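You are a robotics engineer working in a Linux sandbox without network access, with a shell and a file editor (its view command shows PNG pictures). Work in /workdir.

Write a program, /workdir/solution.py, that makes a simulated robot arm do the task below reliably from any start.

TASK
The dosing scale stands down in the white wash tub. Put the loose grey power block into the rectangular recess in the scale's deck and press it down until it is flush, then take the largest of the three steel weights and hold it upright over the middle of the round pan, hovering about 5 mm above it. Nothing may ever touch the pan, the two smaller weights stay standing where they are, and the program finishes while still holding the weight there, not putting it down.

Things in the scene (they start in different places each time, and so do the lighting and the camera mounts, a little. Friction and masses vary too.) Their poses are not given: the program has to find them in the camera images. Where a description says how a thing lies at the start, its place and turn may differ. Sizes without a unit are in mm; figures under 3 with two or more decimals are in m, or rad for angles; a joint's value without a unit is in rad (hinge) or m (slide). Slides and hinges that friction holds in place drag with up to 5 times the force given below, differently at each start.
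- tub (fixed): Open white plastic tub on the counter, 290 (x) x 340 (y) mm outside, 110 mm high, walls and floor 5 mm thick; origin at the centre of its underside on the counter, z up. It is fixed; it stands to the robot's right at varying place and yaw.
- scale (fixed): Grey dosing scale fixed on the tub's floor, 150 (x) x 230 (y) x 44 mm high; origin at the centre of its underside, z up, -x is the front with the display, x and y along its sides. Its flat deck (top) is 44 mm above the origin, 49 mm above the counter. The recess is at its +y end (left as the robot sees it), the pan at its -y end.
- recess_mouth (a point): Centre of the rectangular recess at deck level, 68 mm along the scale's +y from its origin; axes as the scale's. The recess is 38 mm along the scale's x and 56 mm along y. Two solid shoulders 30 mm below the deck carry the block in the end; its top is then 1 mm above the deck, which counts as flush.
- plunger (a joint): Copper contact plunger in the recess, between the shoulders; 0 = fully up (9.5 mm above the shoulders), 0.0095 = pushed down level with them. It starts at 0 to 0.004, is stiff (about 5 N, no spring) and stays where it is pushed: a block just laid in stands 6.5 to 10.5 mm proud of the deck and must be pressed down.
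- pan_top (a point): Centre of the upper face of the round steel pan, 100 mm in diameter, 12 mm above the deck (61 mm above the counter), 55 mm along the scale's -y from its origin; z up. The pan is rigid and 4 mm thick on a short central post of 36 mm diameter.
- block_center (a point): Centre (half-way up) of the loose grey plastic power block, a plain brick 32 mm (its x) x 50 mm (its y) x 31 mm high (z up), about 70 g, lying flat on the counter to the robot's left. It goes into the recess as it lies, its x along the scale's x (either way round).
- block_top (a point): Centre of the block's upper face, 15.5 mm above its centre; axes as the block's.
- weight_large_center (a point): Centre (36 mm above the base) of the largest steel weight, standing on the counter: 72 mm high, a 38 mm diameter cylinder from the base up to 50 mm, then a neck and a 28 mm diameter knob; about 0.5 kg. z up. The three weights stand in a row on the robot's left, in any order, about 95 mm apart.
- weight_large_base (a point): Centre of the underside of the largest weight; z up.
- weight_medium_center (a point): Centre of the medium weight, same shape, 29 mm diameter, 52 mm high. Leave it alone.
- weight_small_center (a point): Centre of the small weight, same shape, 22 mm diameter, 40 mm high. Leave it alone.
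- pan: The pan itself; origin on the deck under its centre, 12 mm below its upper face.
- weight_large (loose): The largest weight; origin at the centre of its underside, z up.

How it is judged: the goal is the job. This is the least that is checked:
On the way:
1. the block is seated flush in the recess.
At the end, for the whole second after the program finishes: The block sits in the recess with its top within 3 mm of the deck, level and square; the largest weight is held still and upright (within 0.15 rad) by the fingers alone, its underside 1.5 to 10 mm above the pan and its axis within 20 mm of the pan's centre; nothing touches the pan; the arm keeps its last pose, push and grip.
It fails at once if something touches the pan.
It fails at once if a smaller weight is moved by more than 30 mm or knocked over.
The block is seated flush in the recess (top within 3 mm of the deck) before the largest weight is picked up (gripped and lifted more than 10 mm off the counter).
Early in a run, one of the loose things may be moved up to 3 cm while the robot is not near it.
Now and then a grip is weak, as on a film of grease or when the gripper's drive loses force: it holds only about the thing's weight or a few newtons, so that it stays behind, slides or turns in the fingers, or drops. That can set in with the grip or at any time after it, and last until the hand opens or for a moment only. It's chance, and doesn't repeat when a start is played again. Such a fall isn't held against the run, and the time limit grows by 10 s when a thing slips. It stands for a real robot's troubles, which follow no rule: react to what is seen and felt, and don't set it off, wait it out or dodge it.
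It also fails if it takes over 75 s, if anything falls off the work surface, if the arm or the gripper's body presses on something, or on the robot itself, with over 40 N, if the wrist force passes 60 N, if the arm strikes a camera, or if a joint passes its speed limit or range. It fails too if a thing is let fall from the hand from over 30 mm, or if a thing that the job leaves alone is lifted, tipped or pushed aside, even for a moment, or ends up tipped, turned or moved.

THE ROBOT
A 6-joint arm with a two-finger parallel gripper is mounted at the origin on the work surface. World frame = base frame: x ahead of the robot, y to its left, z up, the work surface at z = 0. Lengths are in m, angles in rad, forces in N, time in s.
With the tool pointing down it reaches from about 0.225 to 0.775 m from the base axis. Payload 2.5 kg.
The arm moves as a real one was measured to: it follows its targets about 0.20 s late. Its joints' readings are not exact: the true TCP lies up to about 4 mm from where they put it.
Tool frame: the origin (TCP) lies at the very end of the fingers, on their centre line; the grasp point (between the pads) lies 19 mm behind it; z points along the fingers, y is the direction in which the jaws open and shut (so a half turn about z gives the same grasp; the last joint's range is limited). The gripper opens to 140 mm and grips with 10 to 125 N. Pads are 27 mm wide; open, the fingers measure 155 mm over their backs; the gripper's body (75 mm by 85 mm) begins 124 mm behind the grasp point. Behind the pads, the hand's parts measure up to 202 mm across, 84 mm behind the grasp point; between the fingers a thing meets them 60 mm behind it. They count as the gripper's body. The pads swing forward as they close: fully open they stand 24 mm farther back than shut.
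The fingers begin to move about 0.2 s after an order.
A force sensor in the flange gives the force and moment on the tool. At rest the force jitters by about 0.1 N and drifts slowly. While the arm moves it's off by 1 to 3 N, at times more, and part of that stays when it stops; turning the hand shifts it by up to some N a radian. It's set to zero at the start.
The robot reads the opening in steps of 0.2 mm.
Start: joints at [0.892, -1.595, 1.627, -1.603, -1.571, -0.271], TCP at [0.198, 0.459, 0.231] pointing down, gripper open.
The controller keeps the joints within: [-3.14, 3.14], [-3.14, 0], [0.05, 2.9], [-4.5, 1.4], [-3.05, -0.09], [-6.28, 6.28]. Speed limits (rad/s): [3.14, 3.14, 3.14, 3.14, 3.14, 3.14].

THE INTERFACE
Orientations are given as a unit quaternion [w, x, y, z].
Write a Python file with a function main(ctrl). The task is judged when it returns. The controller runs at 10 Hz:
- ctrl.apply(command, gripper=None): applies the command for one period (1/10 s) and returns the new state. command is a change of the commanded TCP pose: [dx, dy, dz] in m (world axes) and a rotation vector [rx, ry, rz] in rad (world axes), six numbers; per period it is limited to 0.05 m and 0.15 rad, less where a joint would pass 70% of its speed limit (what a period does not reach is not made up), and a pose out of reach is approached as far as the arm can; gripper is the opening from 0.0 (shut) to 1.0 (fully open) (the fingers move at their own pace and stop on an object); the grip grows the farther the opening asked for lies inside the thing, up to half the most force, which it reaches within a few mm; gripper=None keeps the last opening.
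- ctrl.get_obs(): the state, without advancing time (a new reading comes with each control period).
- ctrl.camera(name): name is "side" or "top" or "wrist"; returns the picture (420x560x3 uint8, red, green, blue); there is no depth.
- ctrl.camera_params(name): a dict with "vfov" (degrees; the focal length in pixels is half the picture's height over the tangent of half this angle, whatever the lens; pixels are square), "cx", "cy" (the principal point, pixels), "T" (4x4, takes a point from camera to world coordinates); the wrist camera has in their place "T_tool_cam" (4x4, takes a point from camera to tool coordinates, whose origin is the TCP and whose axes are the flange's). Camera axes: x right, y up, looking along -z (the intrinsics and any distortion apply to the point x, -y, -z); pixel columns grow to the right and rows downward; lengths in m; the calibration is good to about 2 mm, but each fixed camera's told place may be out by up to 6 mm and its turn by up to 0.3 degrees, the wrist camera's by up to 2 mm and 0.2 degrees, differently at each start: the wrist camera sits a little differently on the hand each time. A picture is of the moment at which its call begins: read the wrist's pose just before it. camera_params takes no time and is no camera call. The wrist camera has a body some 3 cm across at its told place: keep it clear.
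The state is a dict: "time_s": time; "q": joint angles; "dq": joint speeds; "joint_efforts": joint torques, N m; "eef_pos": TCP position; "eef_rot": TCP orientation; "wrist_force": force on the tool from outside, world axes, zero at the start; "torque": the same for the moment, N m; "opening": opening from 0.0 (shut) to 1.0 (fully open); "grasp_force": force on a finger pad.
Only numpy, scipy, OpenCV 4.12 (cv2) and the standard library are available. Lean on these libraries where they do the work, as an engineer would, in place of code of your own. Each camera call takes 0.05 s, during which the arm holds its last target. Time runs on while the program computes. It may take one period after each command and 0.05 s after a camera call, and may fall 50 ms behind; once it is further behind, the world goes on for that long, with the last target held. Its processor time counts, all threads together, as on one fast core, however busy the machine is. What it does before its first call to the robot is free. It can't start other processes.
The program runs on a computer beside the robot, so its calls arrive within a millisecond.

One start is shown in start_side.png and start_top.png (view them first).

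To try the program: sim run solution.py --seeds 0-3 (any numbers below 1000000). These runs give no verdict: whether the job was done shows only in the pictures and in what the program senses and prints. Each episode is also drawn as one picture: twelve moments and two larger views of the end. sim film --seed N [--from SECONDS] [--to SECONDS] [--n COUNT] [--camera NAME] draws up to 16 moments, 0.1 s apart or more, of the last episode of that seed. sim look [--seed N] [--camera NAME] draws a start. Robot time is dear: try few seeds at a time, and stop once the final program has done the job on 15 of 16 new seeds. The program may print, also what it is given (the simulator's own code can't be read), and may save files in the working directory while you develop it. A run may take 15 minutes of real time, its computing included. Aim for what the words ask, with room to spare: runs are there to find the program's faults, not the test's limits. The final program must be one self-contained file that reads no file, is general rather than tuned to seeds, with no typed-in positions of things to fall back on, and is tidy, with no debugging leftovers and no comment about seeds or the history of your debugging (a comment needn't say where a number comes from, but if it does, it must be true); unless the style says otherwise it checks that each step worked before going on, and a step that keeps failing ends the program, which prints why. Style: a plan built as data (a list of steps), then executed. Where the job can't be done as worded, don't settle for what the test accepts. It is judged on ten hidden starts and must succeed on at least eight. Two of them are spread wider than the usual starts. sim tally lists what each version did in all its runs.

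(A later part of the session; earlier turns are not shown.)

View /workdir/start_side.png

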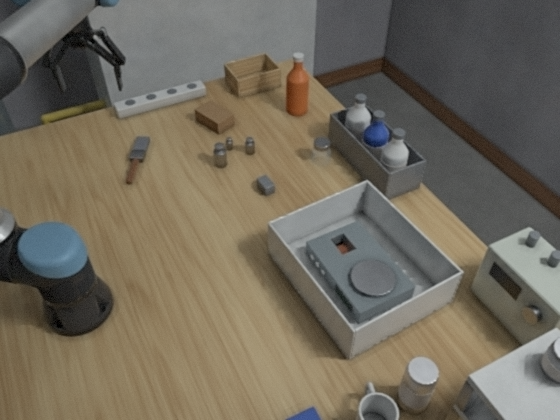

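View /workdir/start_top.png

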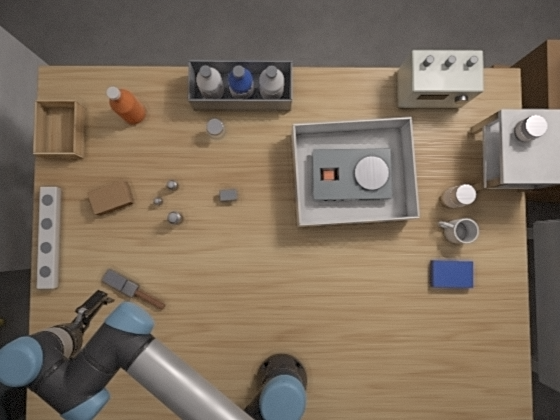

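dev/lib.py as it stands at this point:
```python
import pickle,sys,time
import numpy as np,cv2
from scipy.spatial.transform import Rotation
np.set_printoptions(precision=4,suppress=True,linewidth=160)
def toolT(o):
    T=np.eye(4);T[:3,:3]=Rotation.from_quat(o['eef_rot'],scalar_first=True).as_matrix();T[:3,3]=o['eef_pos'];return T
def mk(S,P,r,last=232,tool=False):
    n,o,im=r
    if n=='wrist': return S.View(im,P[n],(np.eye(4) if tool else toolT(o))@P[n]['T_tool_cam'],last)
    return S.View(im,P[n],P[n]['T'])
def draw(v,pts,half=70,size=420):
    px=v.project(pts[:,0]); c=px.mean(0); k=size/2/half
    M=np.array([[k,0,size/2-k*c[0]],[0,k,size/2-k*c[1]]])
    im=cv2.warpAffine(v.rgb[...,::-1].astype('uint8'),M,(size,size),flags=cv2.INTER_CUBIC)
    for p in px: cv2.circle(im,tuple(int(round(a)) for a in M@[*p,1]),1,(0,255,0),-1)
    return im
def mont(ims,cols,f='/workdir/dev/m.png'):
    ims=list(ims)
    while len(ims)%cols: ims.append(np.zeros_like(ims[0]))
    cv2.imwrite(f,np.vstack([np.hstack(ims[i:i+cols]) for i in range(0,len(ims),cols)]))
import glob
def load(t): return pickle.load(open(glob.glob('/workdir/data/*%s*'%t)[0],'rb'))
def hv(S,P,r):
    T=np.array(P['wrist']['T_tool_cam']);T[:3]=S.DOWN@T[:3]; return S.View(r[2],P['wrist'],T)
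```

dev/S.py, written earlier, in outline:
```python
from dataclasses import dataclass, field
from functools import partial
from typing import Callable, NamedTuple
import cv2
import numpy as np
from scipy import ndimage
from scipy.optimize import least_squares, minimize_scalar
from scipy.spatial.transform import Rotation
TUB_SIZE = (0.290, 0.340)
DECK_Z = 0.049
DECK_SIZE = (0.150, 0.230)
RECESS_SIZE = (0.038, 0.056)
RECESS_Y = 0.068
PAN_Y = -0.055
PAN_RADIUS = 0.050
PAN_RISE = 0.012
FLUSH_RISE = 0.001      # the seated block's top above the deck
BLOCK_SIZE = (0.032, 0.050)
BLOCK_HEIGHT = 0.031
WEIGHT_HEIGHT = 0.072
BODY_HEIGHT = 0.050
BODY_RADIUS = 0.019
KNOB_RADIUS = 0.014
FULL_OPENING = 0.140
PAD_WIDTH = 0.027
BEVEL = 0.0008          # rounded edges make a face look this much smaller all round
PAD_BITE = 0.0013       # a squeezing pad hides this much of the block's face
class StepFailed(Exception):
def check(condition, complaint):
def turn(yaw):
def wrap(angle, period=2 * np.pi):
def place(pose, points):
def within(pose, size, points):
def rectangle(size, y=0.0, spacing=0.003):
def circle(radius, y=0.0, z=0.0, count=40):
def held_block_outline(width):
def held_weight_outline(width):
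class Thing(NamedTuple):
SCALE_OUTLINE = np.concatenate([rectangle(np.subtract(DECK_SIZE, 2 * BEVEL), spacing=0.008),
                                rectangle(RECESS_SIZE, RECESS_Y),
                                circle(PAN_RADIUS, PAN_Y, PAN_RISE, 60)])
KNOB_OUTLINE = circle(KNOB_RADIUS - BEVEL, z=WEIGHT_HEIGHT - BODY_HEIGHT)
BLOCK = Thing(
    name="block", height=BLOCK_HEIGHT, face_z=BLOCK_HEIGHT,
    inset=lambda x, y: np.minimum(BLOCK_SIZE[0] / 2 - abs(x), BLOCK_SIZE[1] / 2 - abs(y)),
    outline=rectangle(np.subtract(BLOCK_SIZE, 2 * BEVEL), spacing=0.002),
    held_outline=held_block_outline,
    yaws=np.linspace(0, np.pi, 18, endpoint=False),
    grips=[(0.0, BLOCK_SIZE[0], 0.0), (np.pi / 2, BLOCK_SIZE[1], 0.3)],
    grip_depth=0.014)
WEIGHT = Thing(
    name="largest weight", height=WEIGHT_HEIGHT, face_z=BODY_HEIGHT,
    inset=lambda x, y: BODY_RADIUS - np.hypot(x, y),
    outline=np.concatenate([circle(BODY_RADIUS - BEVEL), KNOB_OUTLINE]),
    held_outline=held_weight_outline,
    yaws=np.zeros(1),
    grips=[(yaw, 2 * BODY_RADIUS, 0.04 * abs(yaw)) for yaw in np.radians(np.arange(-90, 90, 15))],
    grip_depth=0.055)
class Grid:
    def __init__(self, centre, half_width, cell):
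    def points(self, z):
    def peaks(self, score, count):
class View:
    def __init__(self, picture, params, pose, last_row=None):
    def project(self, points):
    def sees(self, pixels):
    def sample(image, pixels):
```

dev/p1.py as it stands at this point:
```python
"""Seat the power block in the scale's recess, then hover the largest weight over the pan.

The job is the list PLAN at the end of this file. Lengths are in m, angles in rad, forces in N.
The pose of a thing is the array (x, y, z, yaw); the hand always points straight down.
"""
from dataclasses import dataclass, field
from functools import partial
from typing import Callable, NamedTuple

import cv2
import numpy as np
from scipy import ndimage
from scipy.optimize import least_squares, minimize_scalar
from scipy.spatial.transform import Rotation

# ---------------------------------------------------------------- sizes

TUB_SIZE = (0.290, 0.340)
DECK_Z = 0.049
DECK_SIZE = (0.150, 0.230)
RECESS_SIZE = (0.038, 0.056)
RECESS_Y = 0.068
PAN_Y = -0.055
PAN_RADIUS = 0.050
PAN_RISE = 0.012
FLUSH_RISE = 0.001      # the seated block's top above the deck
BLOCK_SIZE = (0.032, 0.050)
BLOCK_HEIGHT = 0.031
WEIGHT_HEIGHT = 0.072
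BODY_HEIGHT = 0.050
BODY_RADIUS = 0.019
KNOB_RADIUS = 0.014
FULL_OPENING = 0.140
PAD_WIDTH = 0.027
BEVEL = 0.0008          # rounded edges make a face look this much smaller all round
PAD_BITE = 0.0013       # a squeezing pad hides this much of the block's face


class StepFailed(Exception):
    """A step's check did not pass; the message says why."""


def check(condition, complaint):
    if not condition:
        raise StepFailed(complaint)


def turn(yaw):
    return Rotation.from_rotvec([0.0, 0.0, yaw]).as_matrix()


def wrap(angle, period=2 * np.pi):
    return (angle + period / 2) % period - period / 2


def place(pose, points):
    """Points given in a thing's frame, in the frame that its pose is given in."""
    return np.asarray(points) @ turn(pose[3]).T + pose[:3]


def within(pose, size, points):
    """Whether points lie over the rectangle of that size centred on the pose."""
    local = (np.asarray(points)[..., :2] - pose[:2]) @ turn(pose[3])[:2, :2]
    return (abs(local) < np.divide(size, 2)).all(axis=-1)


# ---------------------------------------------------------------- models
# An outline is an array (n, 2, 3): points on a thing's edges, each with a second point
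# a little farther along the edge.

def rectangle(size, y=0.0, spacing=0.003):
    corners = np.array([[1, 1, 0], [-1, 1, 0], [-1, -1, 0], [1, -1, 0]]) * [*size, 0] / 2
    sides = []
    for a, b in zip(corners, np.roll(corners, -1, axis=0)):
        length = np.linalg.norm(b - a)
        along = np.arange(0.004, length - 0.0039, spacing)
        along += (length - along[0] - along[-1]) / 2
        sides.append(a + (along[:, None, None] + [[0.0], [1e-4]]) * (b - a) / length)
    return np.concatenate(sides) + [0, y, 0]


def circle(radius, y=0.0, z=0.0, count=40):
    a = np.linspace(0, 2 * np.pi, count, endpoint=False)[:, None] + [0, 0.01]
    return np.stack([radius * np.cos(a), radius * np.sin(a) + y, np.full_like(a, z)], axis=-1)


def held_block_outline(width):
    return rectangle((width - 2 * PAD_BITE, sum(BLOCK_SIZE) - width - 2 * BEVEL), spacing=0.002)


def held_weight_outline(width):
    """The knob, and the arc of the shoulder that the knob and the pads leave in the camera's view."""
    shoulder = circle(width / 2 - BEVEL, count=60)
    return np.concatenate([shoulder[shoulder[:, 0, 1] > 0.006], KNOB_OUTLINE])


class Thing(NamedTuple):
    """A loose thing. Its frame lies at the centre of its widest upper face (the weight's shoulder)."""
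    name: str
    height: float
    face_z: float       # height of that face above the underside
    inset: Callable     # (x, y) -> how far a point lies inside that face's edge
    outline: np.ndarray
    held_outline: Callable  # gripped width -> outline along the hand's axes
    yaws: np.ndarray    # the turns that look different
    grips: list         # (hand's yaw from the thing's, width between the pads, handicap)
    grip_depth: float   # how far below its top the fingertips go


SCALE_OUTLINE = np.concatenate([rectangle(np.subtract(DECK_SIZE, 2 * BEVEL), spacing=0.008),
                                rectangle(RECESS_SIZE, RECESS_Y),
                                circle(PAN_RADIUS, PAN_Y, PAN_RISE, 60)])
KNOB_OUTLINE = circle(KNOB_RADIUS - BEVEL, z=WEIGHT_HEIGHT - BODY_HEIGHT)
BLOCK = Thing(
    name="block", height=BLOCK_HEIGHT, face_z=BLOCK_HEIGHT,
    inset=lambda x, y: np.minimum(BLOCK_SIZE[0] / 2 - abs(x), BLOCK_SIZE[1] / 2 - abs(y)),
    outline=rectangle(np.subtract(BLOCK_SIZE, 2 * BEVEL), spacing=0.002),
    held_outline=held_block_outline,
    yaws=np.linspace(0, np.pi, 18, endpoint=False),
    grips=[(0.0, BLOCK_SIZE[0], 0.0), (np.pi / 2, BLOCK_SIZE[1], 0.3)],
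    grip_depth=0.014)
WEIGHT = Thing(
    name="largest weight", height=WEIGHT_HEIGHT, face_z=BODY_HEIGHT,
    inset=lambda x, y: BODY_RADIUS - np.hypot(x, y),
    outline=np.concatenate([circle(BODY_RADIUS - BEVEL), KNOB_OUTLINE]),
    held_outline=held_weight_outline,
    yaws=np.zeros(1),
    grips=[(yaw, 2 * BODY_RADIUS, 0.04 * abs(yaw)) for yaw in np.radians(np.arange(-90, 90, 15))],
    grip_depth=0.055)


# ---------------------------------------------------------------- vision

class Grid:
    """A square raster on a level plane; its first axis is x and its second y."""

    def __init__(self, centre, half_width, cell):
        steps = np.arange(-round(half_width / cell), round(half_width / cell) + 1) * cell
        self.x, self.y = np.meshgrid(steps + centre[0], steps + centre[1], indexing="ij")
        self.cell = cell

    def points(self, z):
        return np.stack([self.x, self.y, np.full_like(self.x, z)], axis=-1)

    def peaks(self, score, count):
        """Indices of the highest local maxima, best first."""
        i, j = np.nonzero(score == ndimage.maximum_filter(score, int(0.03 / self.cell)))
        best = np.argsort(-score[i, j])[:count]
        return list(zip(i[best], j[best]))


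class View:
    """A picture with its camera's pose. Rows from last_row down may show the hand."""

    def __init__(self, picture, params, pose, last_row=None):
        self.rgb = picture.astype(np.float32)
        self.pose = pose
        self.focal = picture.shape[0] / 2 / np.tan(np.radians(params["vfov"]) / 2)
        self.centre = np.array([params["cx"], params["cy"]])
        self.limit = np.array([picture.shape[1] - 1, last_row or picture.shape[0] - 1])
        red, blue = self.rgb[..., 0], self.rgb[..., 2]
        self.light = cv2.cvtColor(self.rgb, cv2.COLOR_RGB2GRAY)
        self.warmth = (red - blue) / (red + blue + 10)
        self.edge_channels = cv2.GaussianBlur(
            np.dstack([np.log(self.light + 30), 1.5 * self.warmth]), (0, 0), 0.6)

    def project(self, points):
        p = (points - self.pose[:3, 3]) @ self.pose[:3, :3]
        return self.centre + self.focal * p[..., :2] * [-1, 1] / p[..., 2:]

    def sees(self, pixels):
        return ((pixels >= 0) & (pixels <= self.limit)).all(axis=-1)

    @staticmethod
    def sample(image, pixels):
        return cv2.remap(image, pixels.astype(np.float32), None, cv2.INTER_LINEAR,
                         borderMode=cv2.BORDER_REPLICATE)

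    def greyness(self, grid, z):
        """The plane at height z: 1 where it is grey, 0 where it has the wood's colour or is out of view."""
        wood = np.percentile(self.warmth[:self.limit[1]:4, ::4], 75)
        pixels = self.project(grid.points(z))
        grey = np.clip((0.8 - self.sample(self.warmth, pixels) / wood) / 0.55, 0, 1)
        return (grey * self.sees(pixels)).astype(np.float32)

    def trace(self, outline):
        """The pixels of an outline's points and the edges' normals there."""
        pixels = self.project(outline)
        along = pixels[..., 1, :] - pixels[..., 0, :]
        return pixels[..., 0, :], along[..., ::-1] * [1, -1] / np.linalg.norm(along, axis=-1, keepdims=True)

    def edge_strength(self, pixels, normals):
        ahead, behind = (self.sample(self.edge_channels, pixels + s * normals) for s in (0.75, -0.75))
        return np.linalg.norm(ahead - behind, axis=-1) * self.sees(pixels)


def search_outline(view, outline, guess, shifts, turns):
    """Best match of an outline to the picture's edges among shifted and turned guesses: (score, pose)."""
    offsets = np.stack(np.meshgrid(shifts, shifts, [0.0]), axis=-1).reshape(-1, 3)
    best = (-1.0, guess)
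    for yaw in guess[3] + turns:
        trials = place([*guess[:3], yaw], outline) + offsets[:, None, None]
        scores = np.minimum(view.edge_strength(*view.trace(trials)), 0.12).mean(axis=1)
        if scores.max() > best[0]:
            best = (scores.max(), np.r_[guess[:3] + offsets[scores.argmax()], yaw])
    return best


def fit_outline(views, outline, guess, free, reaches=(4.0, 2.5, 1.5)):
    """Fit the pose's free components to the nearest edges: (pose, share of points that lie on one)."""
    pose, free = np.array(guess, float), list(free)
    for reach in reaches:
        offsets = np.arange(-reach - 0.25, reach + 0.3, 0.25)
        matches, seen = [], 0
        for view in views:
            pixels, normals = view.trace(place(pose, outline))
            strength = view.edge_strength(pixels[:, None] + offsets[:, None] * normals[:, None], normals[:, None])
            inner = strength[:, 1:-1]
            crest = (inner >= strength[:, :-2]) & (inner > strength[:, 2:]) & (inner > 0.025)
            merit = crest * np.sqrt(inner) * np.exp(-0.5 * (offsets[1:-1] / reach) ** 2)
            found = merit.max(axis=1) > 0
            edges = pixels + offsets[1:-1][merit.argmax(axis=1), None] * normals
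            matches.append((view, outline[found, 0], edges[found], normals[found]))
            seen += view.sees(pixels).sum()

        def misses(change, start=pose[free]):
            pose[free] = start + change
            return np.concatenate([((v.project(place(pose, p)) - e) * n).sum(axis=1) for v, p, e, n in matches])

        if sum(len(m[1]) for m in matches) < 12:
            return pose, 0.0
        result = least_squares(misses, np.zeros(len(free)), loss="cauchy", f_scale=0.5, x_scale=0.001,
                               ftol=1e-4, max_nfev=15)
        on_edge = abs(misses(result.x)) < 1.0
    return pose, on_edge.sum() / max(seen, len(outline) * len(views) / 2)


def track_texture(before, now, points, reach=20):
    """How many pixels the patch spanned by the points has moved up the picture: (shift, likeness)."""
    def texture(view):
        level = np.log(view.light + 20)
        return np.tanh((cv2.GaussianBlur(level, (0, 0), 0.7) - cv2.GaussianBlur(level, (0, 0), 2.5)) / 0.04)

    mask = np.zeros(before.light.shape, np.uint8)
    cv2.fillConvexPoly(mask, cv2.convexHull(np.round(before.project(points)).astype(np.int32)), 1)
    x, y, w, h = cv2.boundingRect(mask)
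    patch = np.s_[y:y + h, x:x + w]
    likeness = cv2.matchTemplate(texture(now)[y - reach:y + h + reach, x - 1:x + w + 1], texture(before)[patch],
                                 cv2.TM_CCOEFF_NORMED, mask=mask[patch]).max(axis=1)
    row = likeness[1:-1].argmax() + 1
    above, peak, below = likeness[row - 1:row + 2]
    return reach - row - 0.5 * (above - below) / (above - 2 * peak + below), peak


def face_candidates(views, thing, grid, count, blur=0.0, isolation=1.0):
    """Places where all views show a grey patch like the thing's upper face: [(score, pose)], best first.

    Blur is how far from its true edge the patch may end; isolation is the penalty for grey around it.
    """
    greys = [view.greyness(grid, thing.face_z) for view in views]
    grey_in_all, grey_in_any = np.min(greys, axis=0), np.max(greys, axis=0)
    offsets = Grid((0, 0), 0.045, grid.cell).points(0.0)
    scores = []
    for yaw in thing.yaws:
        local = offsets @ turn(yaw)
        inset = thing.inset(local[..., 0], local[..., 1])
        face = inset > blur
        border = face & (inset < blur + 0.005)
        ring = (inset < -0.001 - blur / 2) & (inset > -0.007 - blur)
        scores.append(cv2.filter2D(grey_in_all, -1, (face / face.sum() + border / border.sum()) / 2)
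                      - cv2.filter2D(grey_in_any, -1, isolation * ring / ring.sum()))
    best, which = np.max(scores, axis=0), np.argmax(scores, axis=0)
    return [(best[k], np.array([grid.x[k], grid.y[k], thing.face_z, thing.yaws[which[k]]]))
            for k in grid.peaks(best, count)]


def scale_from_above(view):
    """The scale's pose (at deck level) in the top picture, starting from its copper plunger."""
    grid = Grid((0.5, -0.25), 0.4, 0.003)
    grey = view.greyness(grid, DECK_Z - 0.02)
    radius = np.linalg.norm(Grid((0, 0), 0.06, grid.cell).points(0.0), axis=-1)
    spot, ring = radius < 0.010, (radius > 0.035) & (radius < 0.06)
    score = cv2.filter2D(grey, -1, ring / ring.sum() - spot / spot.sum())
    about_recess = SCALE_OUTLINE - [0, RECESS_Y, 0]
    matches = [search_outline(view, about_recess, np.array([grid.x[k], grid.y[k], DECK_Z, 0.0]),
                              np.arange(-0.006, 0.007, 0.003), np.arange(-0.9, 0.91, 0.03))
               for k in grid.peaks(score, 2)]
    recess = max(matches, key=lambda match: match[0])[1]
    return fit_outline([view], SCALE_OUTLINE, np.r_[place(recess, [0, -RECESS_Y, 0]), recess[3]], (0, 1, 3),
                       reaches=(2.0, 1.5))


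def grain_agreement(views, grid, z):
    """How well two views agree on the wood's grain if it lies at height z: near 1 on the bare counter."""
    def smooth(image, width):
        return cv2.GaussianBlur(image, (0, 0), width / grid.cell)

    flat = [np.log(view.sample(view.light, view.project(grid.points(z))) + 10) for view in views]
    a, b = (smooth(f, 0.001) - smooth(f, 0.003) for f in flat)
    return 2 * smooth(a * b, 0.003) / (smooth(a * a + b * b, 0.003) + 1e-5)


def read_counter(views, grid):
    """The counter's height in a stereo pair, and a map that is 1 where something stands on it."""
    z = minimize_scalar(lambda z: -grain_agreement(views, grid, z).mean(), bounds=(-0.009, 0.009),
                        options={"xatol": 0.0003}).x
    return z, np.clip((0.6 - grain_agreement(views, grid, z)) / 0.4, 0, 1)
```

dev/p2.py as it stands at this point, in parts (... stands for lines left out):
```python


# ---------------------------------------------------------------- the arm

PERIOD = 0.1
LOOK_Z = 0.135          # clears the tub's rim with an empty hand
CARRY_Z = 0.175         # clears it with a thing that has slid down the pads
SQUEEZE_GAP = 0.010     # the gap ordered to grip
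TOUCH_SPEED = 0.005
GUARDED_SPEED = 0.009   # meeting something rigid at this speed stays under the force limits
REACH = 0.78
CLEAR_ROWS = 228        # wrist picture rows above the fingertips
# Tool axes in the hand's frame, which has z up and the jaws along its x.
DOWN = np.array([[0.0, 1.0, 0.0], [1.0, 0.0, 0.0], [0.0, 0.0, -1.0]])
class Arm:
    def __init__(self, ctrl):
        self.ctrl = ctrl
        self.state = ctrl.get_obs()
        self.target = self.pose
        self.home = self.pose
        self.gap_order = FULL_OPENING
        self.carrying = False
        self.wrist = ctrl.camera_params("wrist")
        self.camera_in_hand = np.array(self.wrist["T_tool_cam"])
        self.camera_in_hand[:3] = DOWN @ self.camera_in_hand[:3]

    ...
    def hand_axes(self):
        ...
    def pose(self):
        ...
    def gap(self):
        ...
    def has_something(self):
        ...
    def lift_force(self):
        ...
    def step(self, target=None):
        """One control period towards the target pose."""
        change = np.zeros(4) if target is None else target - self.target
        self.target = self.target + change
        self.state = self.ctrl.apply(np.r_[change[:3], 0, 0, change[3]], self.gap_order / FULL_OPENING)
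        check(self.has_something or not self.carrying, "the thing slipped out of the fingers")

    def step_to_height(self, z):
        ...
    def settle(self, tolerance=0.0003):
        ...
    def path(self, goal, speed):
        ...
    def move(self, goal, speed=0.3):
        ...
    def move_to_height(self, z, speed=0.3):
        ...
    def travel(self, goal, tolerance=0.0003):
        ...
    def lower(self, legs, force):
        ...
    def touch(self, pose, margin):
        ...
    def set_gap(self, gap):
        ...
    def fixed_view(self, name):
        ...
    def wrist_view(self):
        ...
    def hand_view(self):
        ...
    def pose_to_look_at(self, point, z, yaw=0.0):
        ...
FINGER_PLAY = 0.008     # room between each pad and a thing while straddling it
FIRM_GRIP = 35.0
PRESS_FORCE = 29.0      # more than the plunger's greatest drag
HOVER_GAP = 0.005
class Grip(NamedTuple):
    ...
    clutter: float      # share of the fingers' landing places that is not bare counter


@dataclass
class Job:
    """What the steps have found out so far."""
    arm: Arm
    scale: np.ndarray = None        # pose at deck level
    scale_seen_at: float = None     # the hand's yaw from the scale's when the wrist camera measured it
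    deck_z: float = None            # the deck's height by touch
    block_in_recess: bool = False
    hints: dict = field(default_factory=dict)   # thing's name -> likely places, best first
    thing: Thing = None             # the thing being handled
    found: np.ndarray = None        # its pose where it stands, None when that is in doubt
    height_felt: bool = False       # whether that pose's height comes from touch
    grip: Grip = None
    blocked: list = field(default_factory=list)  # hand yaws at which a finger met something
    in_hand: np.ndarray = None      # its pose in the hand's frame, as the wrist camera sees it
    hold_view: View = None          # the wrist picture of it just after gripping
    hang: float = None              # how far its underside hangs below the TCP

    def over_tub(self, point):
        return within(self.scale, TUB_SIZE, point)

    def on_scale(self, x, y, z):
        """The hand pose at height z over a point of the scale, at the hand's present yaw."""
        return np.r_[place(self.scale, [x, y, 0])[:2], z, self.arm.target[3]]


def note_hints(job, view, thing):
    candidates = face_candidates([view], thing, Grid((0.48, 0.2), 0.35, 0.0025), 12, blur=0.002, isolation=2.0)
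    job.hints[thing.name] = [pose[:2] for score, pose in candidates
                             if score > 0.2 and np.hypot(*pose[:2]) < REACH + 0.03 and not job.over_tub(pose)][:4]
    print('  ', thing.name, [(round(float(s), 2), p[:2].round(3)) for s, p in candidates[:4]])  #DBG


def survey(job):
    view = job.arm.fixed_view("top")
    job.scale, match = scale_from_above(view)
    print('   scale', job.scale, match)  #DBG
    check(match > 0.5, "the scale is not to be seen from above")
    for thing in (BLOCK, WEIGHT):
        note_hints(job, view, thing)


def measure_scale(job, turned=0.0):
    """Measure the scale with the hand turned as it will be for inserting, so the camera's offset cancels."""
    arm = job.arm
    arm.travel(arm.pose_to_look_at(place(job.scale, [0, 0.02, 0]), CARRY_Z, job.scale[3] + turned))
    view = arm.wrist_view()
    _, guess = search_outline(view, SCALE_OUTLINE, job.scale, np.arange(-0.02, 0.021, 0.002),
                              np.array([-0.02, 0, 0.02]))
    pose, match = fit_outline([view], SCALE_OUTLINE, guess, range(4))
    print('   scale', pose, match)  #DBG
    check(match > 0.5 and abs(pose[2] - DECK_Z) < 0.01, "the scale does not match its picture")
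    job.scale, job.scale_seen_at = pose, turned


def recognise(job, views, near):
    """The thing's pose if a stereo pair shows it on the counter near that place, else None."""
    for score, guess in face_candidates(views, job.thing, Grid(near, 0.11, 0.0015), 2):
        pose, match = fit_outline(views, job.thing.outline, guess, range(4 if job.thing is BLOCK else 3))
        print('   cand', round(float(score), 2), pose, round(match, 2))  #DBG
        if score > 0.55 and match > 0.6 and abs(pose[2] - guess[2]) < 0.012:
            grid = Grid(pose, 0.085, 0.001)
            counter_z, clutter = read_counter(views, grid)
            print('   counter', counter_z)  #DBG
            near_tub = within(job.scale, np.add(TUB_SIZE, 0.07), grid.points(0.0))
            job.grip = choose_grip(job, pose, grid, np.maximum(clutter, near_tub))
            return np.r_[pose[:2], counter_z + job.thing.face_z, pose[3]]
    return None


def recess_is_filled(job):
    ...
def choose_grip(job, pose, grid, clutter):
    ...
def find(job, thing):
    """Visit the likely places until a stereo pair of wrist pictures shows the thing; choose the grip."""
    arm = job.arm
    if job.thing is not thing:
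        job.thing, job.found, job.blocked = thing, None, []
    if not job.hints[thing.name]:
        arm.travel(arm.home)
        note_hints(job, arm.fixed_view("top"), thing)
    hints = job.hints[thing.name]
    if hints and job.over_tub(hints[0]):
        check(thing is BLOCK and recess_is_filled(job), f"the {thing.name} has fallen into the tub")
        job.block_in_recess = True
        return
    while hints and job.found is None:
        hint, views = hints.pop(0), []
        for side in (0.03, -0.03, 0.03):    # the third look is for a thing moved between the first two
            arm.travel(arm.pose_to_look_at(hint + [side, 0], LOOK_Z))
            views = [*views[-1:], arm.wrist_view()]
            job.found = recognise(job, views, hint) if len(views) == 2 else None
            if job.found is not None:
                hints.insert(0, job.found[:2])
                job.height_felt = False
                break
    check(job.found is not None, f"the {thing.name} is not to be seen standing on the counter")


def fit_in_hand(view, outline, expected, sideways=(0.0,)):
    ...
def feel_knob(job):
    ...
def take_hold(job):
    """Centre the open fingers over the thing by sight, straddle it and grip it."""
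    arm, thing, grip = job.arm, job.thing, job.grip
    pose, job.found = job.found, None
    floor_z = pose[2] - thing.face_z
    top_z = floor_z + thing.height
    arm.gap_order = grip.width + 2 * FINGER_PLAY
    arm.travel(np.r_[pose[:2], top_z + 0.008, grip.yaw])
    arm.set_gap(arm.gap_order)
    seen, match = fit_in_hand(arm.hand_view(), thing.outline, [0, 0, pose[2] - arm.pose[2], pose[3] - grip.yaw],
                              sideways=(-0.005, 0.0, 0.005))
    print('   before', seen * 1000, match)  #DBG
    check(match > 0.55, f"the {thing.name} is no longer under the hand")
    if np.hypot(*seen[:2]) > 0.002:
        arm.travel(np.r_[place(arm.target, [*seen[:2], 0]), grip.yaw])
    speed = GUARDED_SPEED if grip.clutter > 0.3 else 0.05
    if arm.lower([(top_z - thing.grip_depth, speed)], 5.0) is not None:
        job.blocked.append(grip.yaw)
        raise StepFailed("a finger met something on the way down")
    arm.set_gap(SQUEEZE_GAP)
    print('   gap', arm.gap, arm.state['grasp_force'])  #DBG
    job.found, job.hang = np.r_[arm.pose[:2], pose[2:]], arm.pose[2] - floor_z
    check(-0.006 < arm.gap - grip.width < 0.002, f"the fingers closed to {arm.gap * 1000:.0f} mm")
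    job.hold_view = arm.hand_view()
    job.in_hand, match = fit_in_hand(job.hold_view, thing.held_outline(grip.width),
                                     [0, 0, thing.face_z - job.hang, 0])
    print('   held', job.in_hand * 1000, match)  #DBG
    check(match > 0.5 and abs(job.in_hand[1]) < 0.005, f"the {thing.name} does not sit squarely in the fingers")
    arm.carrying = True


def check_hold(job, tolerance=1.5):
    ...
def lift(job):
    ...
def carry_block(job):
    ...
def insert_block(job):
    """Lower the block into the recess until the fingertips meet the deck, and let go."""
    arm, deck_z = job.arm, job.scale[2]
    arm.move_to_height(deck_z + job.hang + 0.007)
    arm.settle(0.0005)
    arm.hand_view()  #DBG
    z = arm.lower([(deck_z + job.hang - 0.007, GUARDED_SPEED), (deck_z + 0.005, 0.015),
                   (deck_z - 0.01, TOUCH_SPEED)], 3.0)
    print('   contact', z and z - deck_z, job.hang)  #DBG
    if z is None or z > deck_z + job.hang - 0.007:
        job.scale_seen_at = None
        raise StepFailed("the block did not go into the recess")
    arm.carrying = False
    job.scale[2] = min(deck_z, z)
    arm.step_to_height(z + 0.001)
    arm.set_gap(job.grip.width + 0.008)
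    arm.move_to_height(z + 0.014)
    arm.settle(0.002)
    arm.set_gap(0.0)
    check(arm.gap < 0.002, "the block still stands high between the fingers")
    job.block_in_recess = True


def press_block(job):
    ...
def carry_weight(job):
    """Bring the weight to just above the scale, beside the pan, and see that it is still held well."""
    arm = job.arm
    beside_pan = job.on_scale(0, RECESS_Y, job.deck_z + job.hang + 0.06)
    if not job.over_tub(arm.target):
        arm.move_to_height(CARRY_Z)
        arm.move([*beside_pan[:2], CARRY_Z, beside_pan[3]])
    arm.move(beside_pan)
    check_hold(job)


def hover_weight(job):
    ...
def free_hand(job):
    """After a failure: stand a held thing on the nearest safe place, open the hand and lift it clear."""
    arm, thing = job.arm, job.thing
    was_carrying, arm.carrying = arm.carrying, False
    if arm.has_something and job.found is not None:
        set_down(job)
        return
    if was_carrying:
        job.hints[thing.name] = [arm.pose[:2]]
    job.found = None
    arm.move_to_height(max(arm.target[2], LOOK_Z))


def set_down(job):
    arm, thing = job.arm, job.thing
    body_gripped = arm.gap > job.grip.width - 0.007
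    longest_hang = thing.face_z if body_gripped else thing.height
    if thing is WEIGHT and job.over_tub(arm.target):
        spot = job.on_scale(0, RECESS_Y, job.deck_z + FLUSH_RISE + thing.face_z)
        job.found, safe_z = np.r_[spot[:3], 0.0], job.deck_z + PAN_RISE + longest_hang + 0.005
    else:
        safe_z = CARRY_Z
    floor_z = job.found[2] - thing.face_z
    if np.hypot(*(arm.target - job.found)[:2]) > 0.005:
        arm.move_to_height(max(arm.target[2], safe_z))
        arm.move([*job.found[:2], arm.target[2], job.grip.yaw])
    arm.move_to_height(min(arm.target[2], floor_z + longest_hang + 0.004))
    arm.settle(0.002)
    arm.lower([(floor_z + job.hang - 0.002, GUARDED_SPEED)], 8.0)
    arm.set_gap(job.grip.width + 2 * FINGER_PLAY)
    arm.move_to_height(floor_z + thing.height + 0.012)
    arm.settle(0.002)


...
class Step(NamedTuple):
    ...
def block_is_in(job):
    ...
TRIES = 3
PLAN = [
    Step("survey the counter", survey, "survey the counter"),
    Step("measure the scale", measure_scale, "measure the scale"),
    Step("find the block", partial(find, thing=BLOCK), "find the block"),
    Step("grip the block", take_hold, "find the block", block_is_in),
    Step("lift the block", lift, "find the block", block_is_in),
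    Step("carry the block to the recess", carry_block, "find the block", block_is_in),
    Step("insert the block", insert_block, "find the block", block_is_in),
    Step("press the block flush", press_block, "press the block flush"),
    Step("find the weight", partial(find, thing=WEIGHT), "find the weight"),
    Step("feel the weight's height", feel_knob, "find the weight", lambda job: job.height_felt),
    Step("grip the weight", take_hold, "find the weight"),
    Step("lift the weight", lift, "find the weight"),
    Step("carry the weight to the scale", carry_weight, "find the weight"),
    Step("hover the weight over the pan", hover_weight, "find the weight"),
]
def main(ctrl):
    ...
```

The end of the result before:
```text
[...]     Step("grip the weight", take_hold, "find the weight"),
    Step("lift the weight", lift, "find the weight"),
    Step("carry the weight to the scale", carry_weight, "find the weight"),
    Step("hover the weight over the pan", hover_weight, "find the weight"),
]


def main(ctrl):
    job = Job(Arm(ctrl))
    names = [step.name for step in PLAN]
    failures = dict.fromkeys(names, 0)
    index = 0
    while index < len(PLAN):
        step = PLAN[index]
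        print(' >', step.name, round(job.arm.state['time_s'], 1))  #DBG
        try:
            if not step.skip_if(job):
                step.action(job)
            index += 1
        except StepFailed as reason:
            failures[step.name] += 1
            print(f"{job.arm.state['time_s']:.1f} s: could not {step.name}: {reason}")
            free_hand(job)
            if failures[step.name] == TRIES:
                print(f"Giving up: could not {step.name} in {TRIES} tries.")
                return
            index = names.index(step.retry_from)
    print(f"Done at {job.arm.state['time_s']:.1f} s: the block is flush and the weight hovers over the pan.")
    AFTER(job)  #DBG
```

```bash
cd /workdir/dev; python3 - <<'E'
def rep(s,a,b):
    assert s.count(a)==1,(s.count(a),a); return s.replace(a,b)
s=open('p1.py').read()
s=rep(s,"Grid((0.5, -0.25), 0.4, 0.003)","Grid((0.5, -0.15), 0.4, 0.003)")
s=rep(s,"grid.peaks(score, 2)]","grid.peaks(score, 3)]")
open('p1.py','w').write(s)
s=open('p2.py').read()
s=rep(s,"CARRY_Z = 0.175 ","CARRY_Z = 0.185 ")
s=rep(s,"        self.carrying = False\n","        self.carry_gap = None   # while carrying a thing: the gap at which it was gripped\n")
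s=rep(s,'check(self.has_something or not self.carrying, "the thing slipped out of the fingers")','check(self.carry_gap is None or self.gap > self.carry_gap - 0.005, "the thing slipped from the pads")')
s=rep(s,'"""One control period towards the target pose."""','"""One control period towards the target pose; fails if a carried thing gets away."""')
s=rep(s,"    arm.carrying = True\n","    arm.carry_gap = arm.gap\n")
s=rep(s,"    arm.carrying = False\n","    arm.carry_gap = None\n")
s=rep(s,'''    job.found, job.hang = np.r_[arm.pose[:2], pose[2:]], arm.pose[2] - floor_z
    check(-0.006 < arm.gap - grip.width < 0.002, f"the fingers closed to {arm.gap * 1000:.0f} mm")
''','''    check(-0.006 < arm.gap - grip.width < 0.002, f"the fingers closed to {arm.gap * 1000:.0f} mm")
    job.found, job.hang = np.r_[arm.pose[:2], pose[2:]], arm.pose[2] - floor_z
''')
a=s.index("    was_carrying, arm.carrying"); b=s.index("def set_down")
s=s[:a]+'''    was_carrying, arm.carry_gap = arm.carry_gap is not None, None
    if was_carrying:
        arm.settle(0.005)
    if arm.has_something and job.found is not None:
        set_down(job)
        return
    if arm.has_something:
        arm.set_gap(arm.gap + 2 * FINGER_PLAY)
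    if was_carrying:
        job.hints[thing.name] = [lost_at]
    job.found = None
    arm.move_to_height(max(arm.target[2], LOOK_Z))


'''+s[b:]
s=rep(s,'''    arm, thing = job.arm, job.thing
    was_carrying''','''    arm, thing, lost_at = job.arm, job.thing, job.arm.pose[:2]
    was_carrying''')
s=rep(s,'''    if was_carrying:
        arm.settle(0.005)
''','''    if was_carrying:
        arm.set_gap(SQUEEZE_GAP)
''')
s=rep(s,'''        arm.set_gap(SQUEEZE_GAP)
    if arm.has_something and''','''        arm.step()  # lets the fingers close if they are empty
    if arm.has_something and''')
s=rep(s,'''def set_down(job):
''','''def set_down(job):
    """Stand the held thing where it came from, or the weight on the seated block once it is in the tub."""
''')
s=rep(s,'''    body_gripped = arm.gap > job.grip.width - 0.007
    longest_hang = thing.face_z if body_gripped else thing.height
''','''    held_by_knob = arm.gap < job.grip.width - 0.007
    longest_hang = thing.height if held_by_knob else thing.face_z
''')
open('p2.py','w').write(s)
E
cat p1.py p2.py > S.py; cd ..; rm -f pics/look_*; for s in $(seq 100 135); do sim look --seed $s --camera top; done | awk '{print $2}' > dev/looks.txt; cd dev
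cat > t11.py <<'E'
from lib import *
import S
P,_,_=load('e42cea'); ims=[]
for f in open('looks.txt').read().split():
    im=cv2.imread(f); v=S.View(im[...,::-1].copy(),P['top'],P['top']['T']); job=S.Job(None)
    job.scale,q=S.scale_from_above(v); print(job.scale,round(q,2))
    for p in v.project(S.place(job.scale,S.SCALE_OUTLINE[::3,0])): cv2.circle(im,tuple(int(a) for a in p),1,(0,255,0),-1)
    for th,c in ((S.BLOCK,(255,0,0)),(S.WEIGHT,(0,0,255))):
        S.note_hints(job,v,th); cv2.circle(im,tuple(int(a) for a in v.project(np.r_[job.hints[th.name][0],th.face_z])),14,c,1)
    ims.append(im[100:300,90:470])
mont(ims,5)
E
python3 t11.py | grep -v '(' | awk '{print $NF}' | tr '\n' ' '
```

View /workdir/dev/m.png

```text
0.88 0.91 0.87 0.84 0.82 0.85 0.82 0.82 0.87 0.97 0.95 0.77 0.9 0.74 0.84 0.98 0.88 0.93 0.79 0.98 0.78 0.84 0.8 0.76 0.87 0.85 0.91 0.91 0.79 0.91 0.79 0.89 0.86 0.86 0.96 0.86
```

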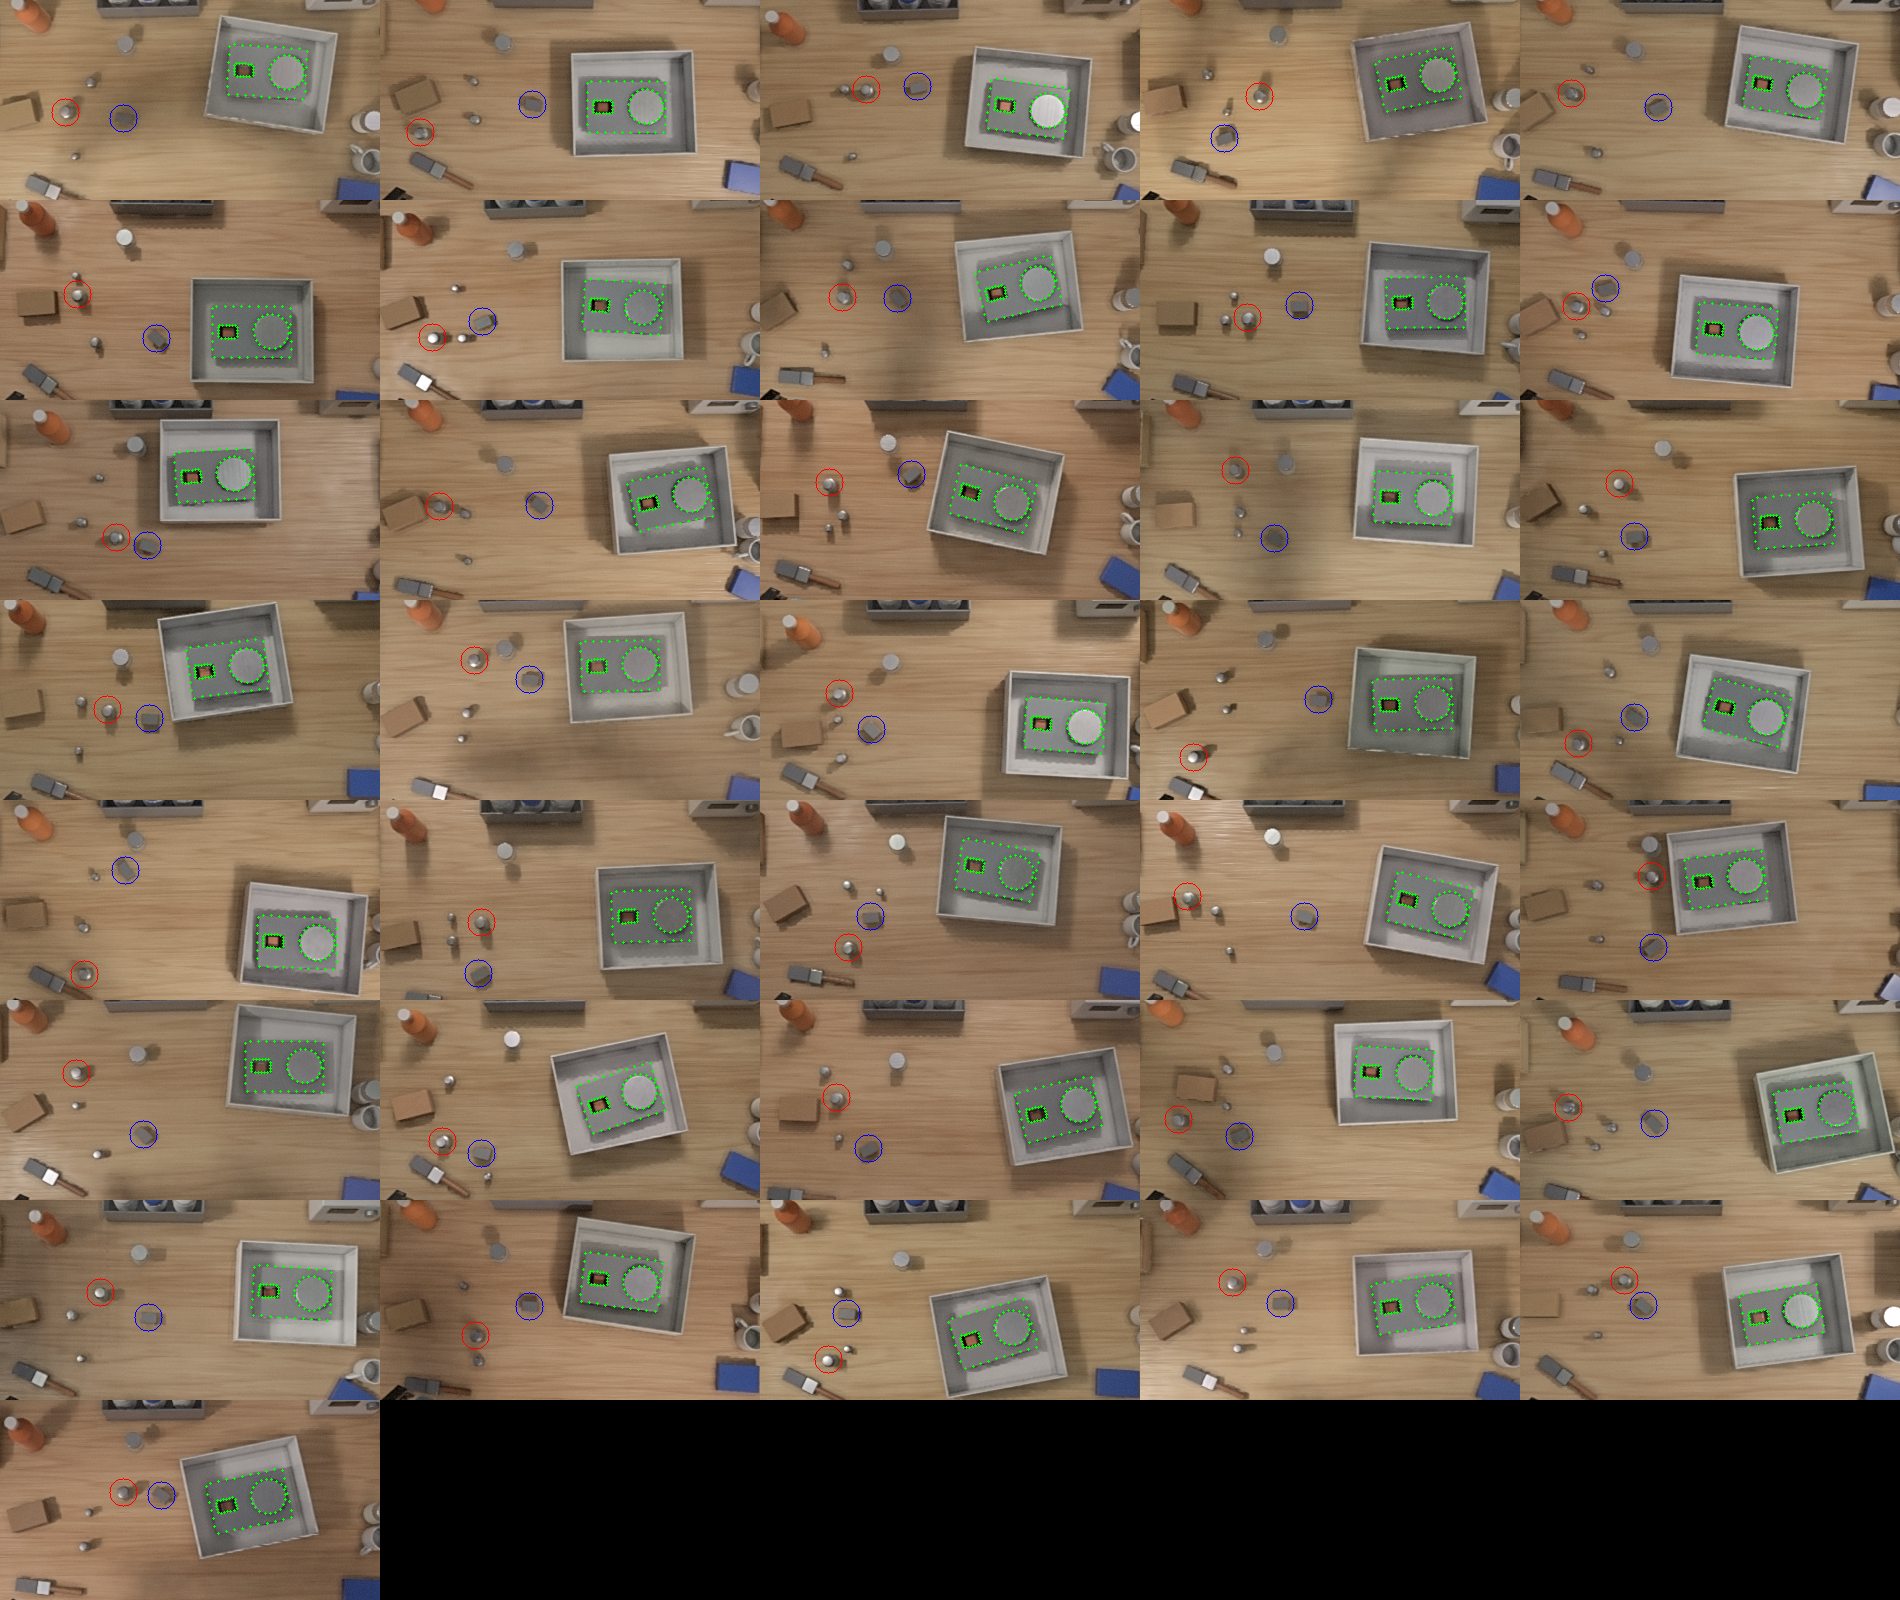

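```bash
cd /workdir/dev; python3 - <<'E'
def rep(s,a,b):
    assert s.count(a)==1,(s.count(a),a); return s.replace(a,b)
s=open('p1.py').read()
s=rep(s,"TUB_SIZE = (0.290, 0.340)\n","TUB_SIZE = (0.290, 0.340)\nTUB_HEIGHT = 0.110\n")
s=rep(s,"def grain_agreement",'''def tub_from_above(view, scale):
    """The pose of the tub's rim in the top picture, sought around the scale."""
    return search_outline(view, rectangle(TUB_SIZE, spacing=0.02), np.r_[scale[:2], TUB_HEIGHT, scale[3]],
                          np.arange(-0.054, 0.055, 0.003), np.arange(-0.24, 0.25, 0.02))[1]


def grain_agreement''')
open('p1.py','w').write(s)
s=open('p2.py').read()
s=rep(s,'''    def over_tub(self, point):
        return within(self.scale, TUB_SIZE, point)
''','''    @property
    def hand_over_scale(self):
        return within(self.scale, DECK_SIZE, self.arm.target)

    def in_tub(self, point):
        return within(self.tub, np.subtract(TUB_SIZE, 0.01), point)
''')
s=rep(s,"    scale: np.ndarray = None ","    tub: np.ndarray = None          # pose at rim level\n    scale: np.ndarray = None ")
s=rep(s,"not job.over_tub(pose)","not job.in_tub(pose)")
s=rep(s,"job.over_tub(hints[0])","job.in_tub(hints[0])")
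s=s.replace("job.over_tub(arm.target)","job.hand_over_scale")
s=rep(s,"within(job.scale, np.add(TUB_SIZE","within(job.tub, np.add(TUB_SIZE")
s=rep(s,'''seen from above")
''','''seen from above")
    job.tub = tub_from_above(view, job.scale)
''')
s=rep(s,"    job.scale, job.scale_seen_at = pose, turned\n","    job.tub[:2] += (pose - job.scale)[:2]\n    job.scale, job.scale_seen_at = pose, turned\n")
s=rep(s,"once it is in the tub.","once it is over the scale.")
open('p2.py','w').write(s)
s=open('t11.py').read()
s=s.replace("print(job.scale,round(q,2))","t=time.process_time();job.tub=S.tub_from_above(v,job.scale);print('T',job.tub-job.scale,time.process_time()-t)").replace("S.place(job.scale,S.SCALE_OUTLINE[::3,0])","S.place(job.tub,S.rectangle(S.TUB_SIZE,spacing=.02)[:,0])")
open('t11.py','w').write(s)
E
cat p1.py p2.py > S.py; python3 t11.py | grep ^T
```

View /workdir/dev/m.png

```text
T [-0.015  0.     0.061 -0.08 ] 0.49865930700000005
T [ 0.009 -0.009  0.061  0.02 ] 0.4448095670000001
T [0.012 0.009 0.061 0.02 ] 0.43506484999999984
T [-0.012  0.006  0.061 -0.04 ] 0.42592540199999984
T [ 0.    -0.009  0.061  0.02 ] 0.43937284699999957
T [ 0.     0.006  0.061 -0.02 ] 0.4543334880000005
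T [-0.012  0.009  0.061  0.08 ] 0.43946151899999997
T [ 0.     0.012  0.061 -0.14 ] 0.43469610400000036
T [ 0.006  0.009  0.061 -0.1  ] 0.43945199600000073
T [ 0.     0.009  0.061 -0.   ] 0.4469600939999996
T [ 0.009 -0.012  0.061 -0.06 ] 0.44248066900000005
T [-0.006  0.015  0.061 -0.12 ] 0.43243879799999974
T [ 0.012 -0.003  0.061  0.06 ] 0.4369370579999998
T [ 0.012  0.003  0.061 -0.04 ] 0.4379666790000005
T [-0.003 -0.006  0.061 -0.   ] 0.4288505780000005
T [0.009 0.009 0.061 0.02 ] 0.4393735000000003
T [-0.009 -0.012  0.061  0.04 ] 0.43922027099999994
T [0.    0.006 0.061 0.02 ] 0.4340095080000008
T [ 0.     0.015  0.061 -0.12 ] 0.4464437419999996
T [-0.006  0.015  0.061  0.1  ] 0.45030596799999856
T [ 0.012  0.003  0.061 -0.08 ] 0.4780795229999981
T [-0.003 -0.009  0.061  0.02 ] 0.42621835699999977
T [-0.012  0.     0.061  0.1  ] 0.43835453999999885
T [-0.003  0.009  0.061  0.08 ] 0.43433600199999844
T [-0.006 -0.009  0.061 -0.02 ] 0.44983161100000046
T [ 0.009 -0.006  0.061 -0.1  ] 0.42158867200000216
T [ 0.006  0.012  0.061 -0.12 ] 0.4350591500000007
T [ 0.006 -0.003  0.061 -0.08 ] 0.435875247000002
T [-0.006  0.006  0.061  0.1  ] 0.44491842700000106
T [-0.006 -0.009  0.061  0.02 ] 0.436642624000001
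T [-0.006  0.003  0.061  0.02 ] 0.4553669350000007
T [ 0.009 -0.015  0.061 -0.02 ] 0.43767363399999937
T [-0.009 -0.006  0.061 -0.12 ] 0.4340902040000003
T [ 0.     0.009  0.061 -0.1  ] 0.4504218220000027
T [ 0.006 -0.009  0.061 -0.04 ] 0.4327863030000003
T [ 0.006  0.012  0.061 -0.   ] 0.43510796500000026
```

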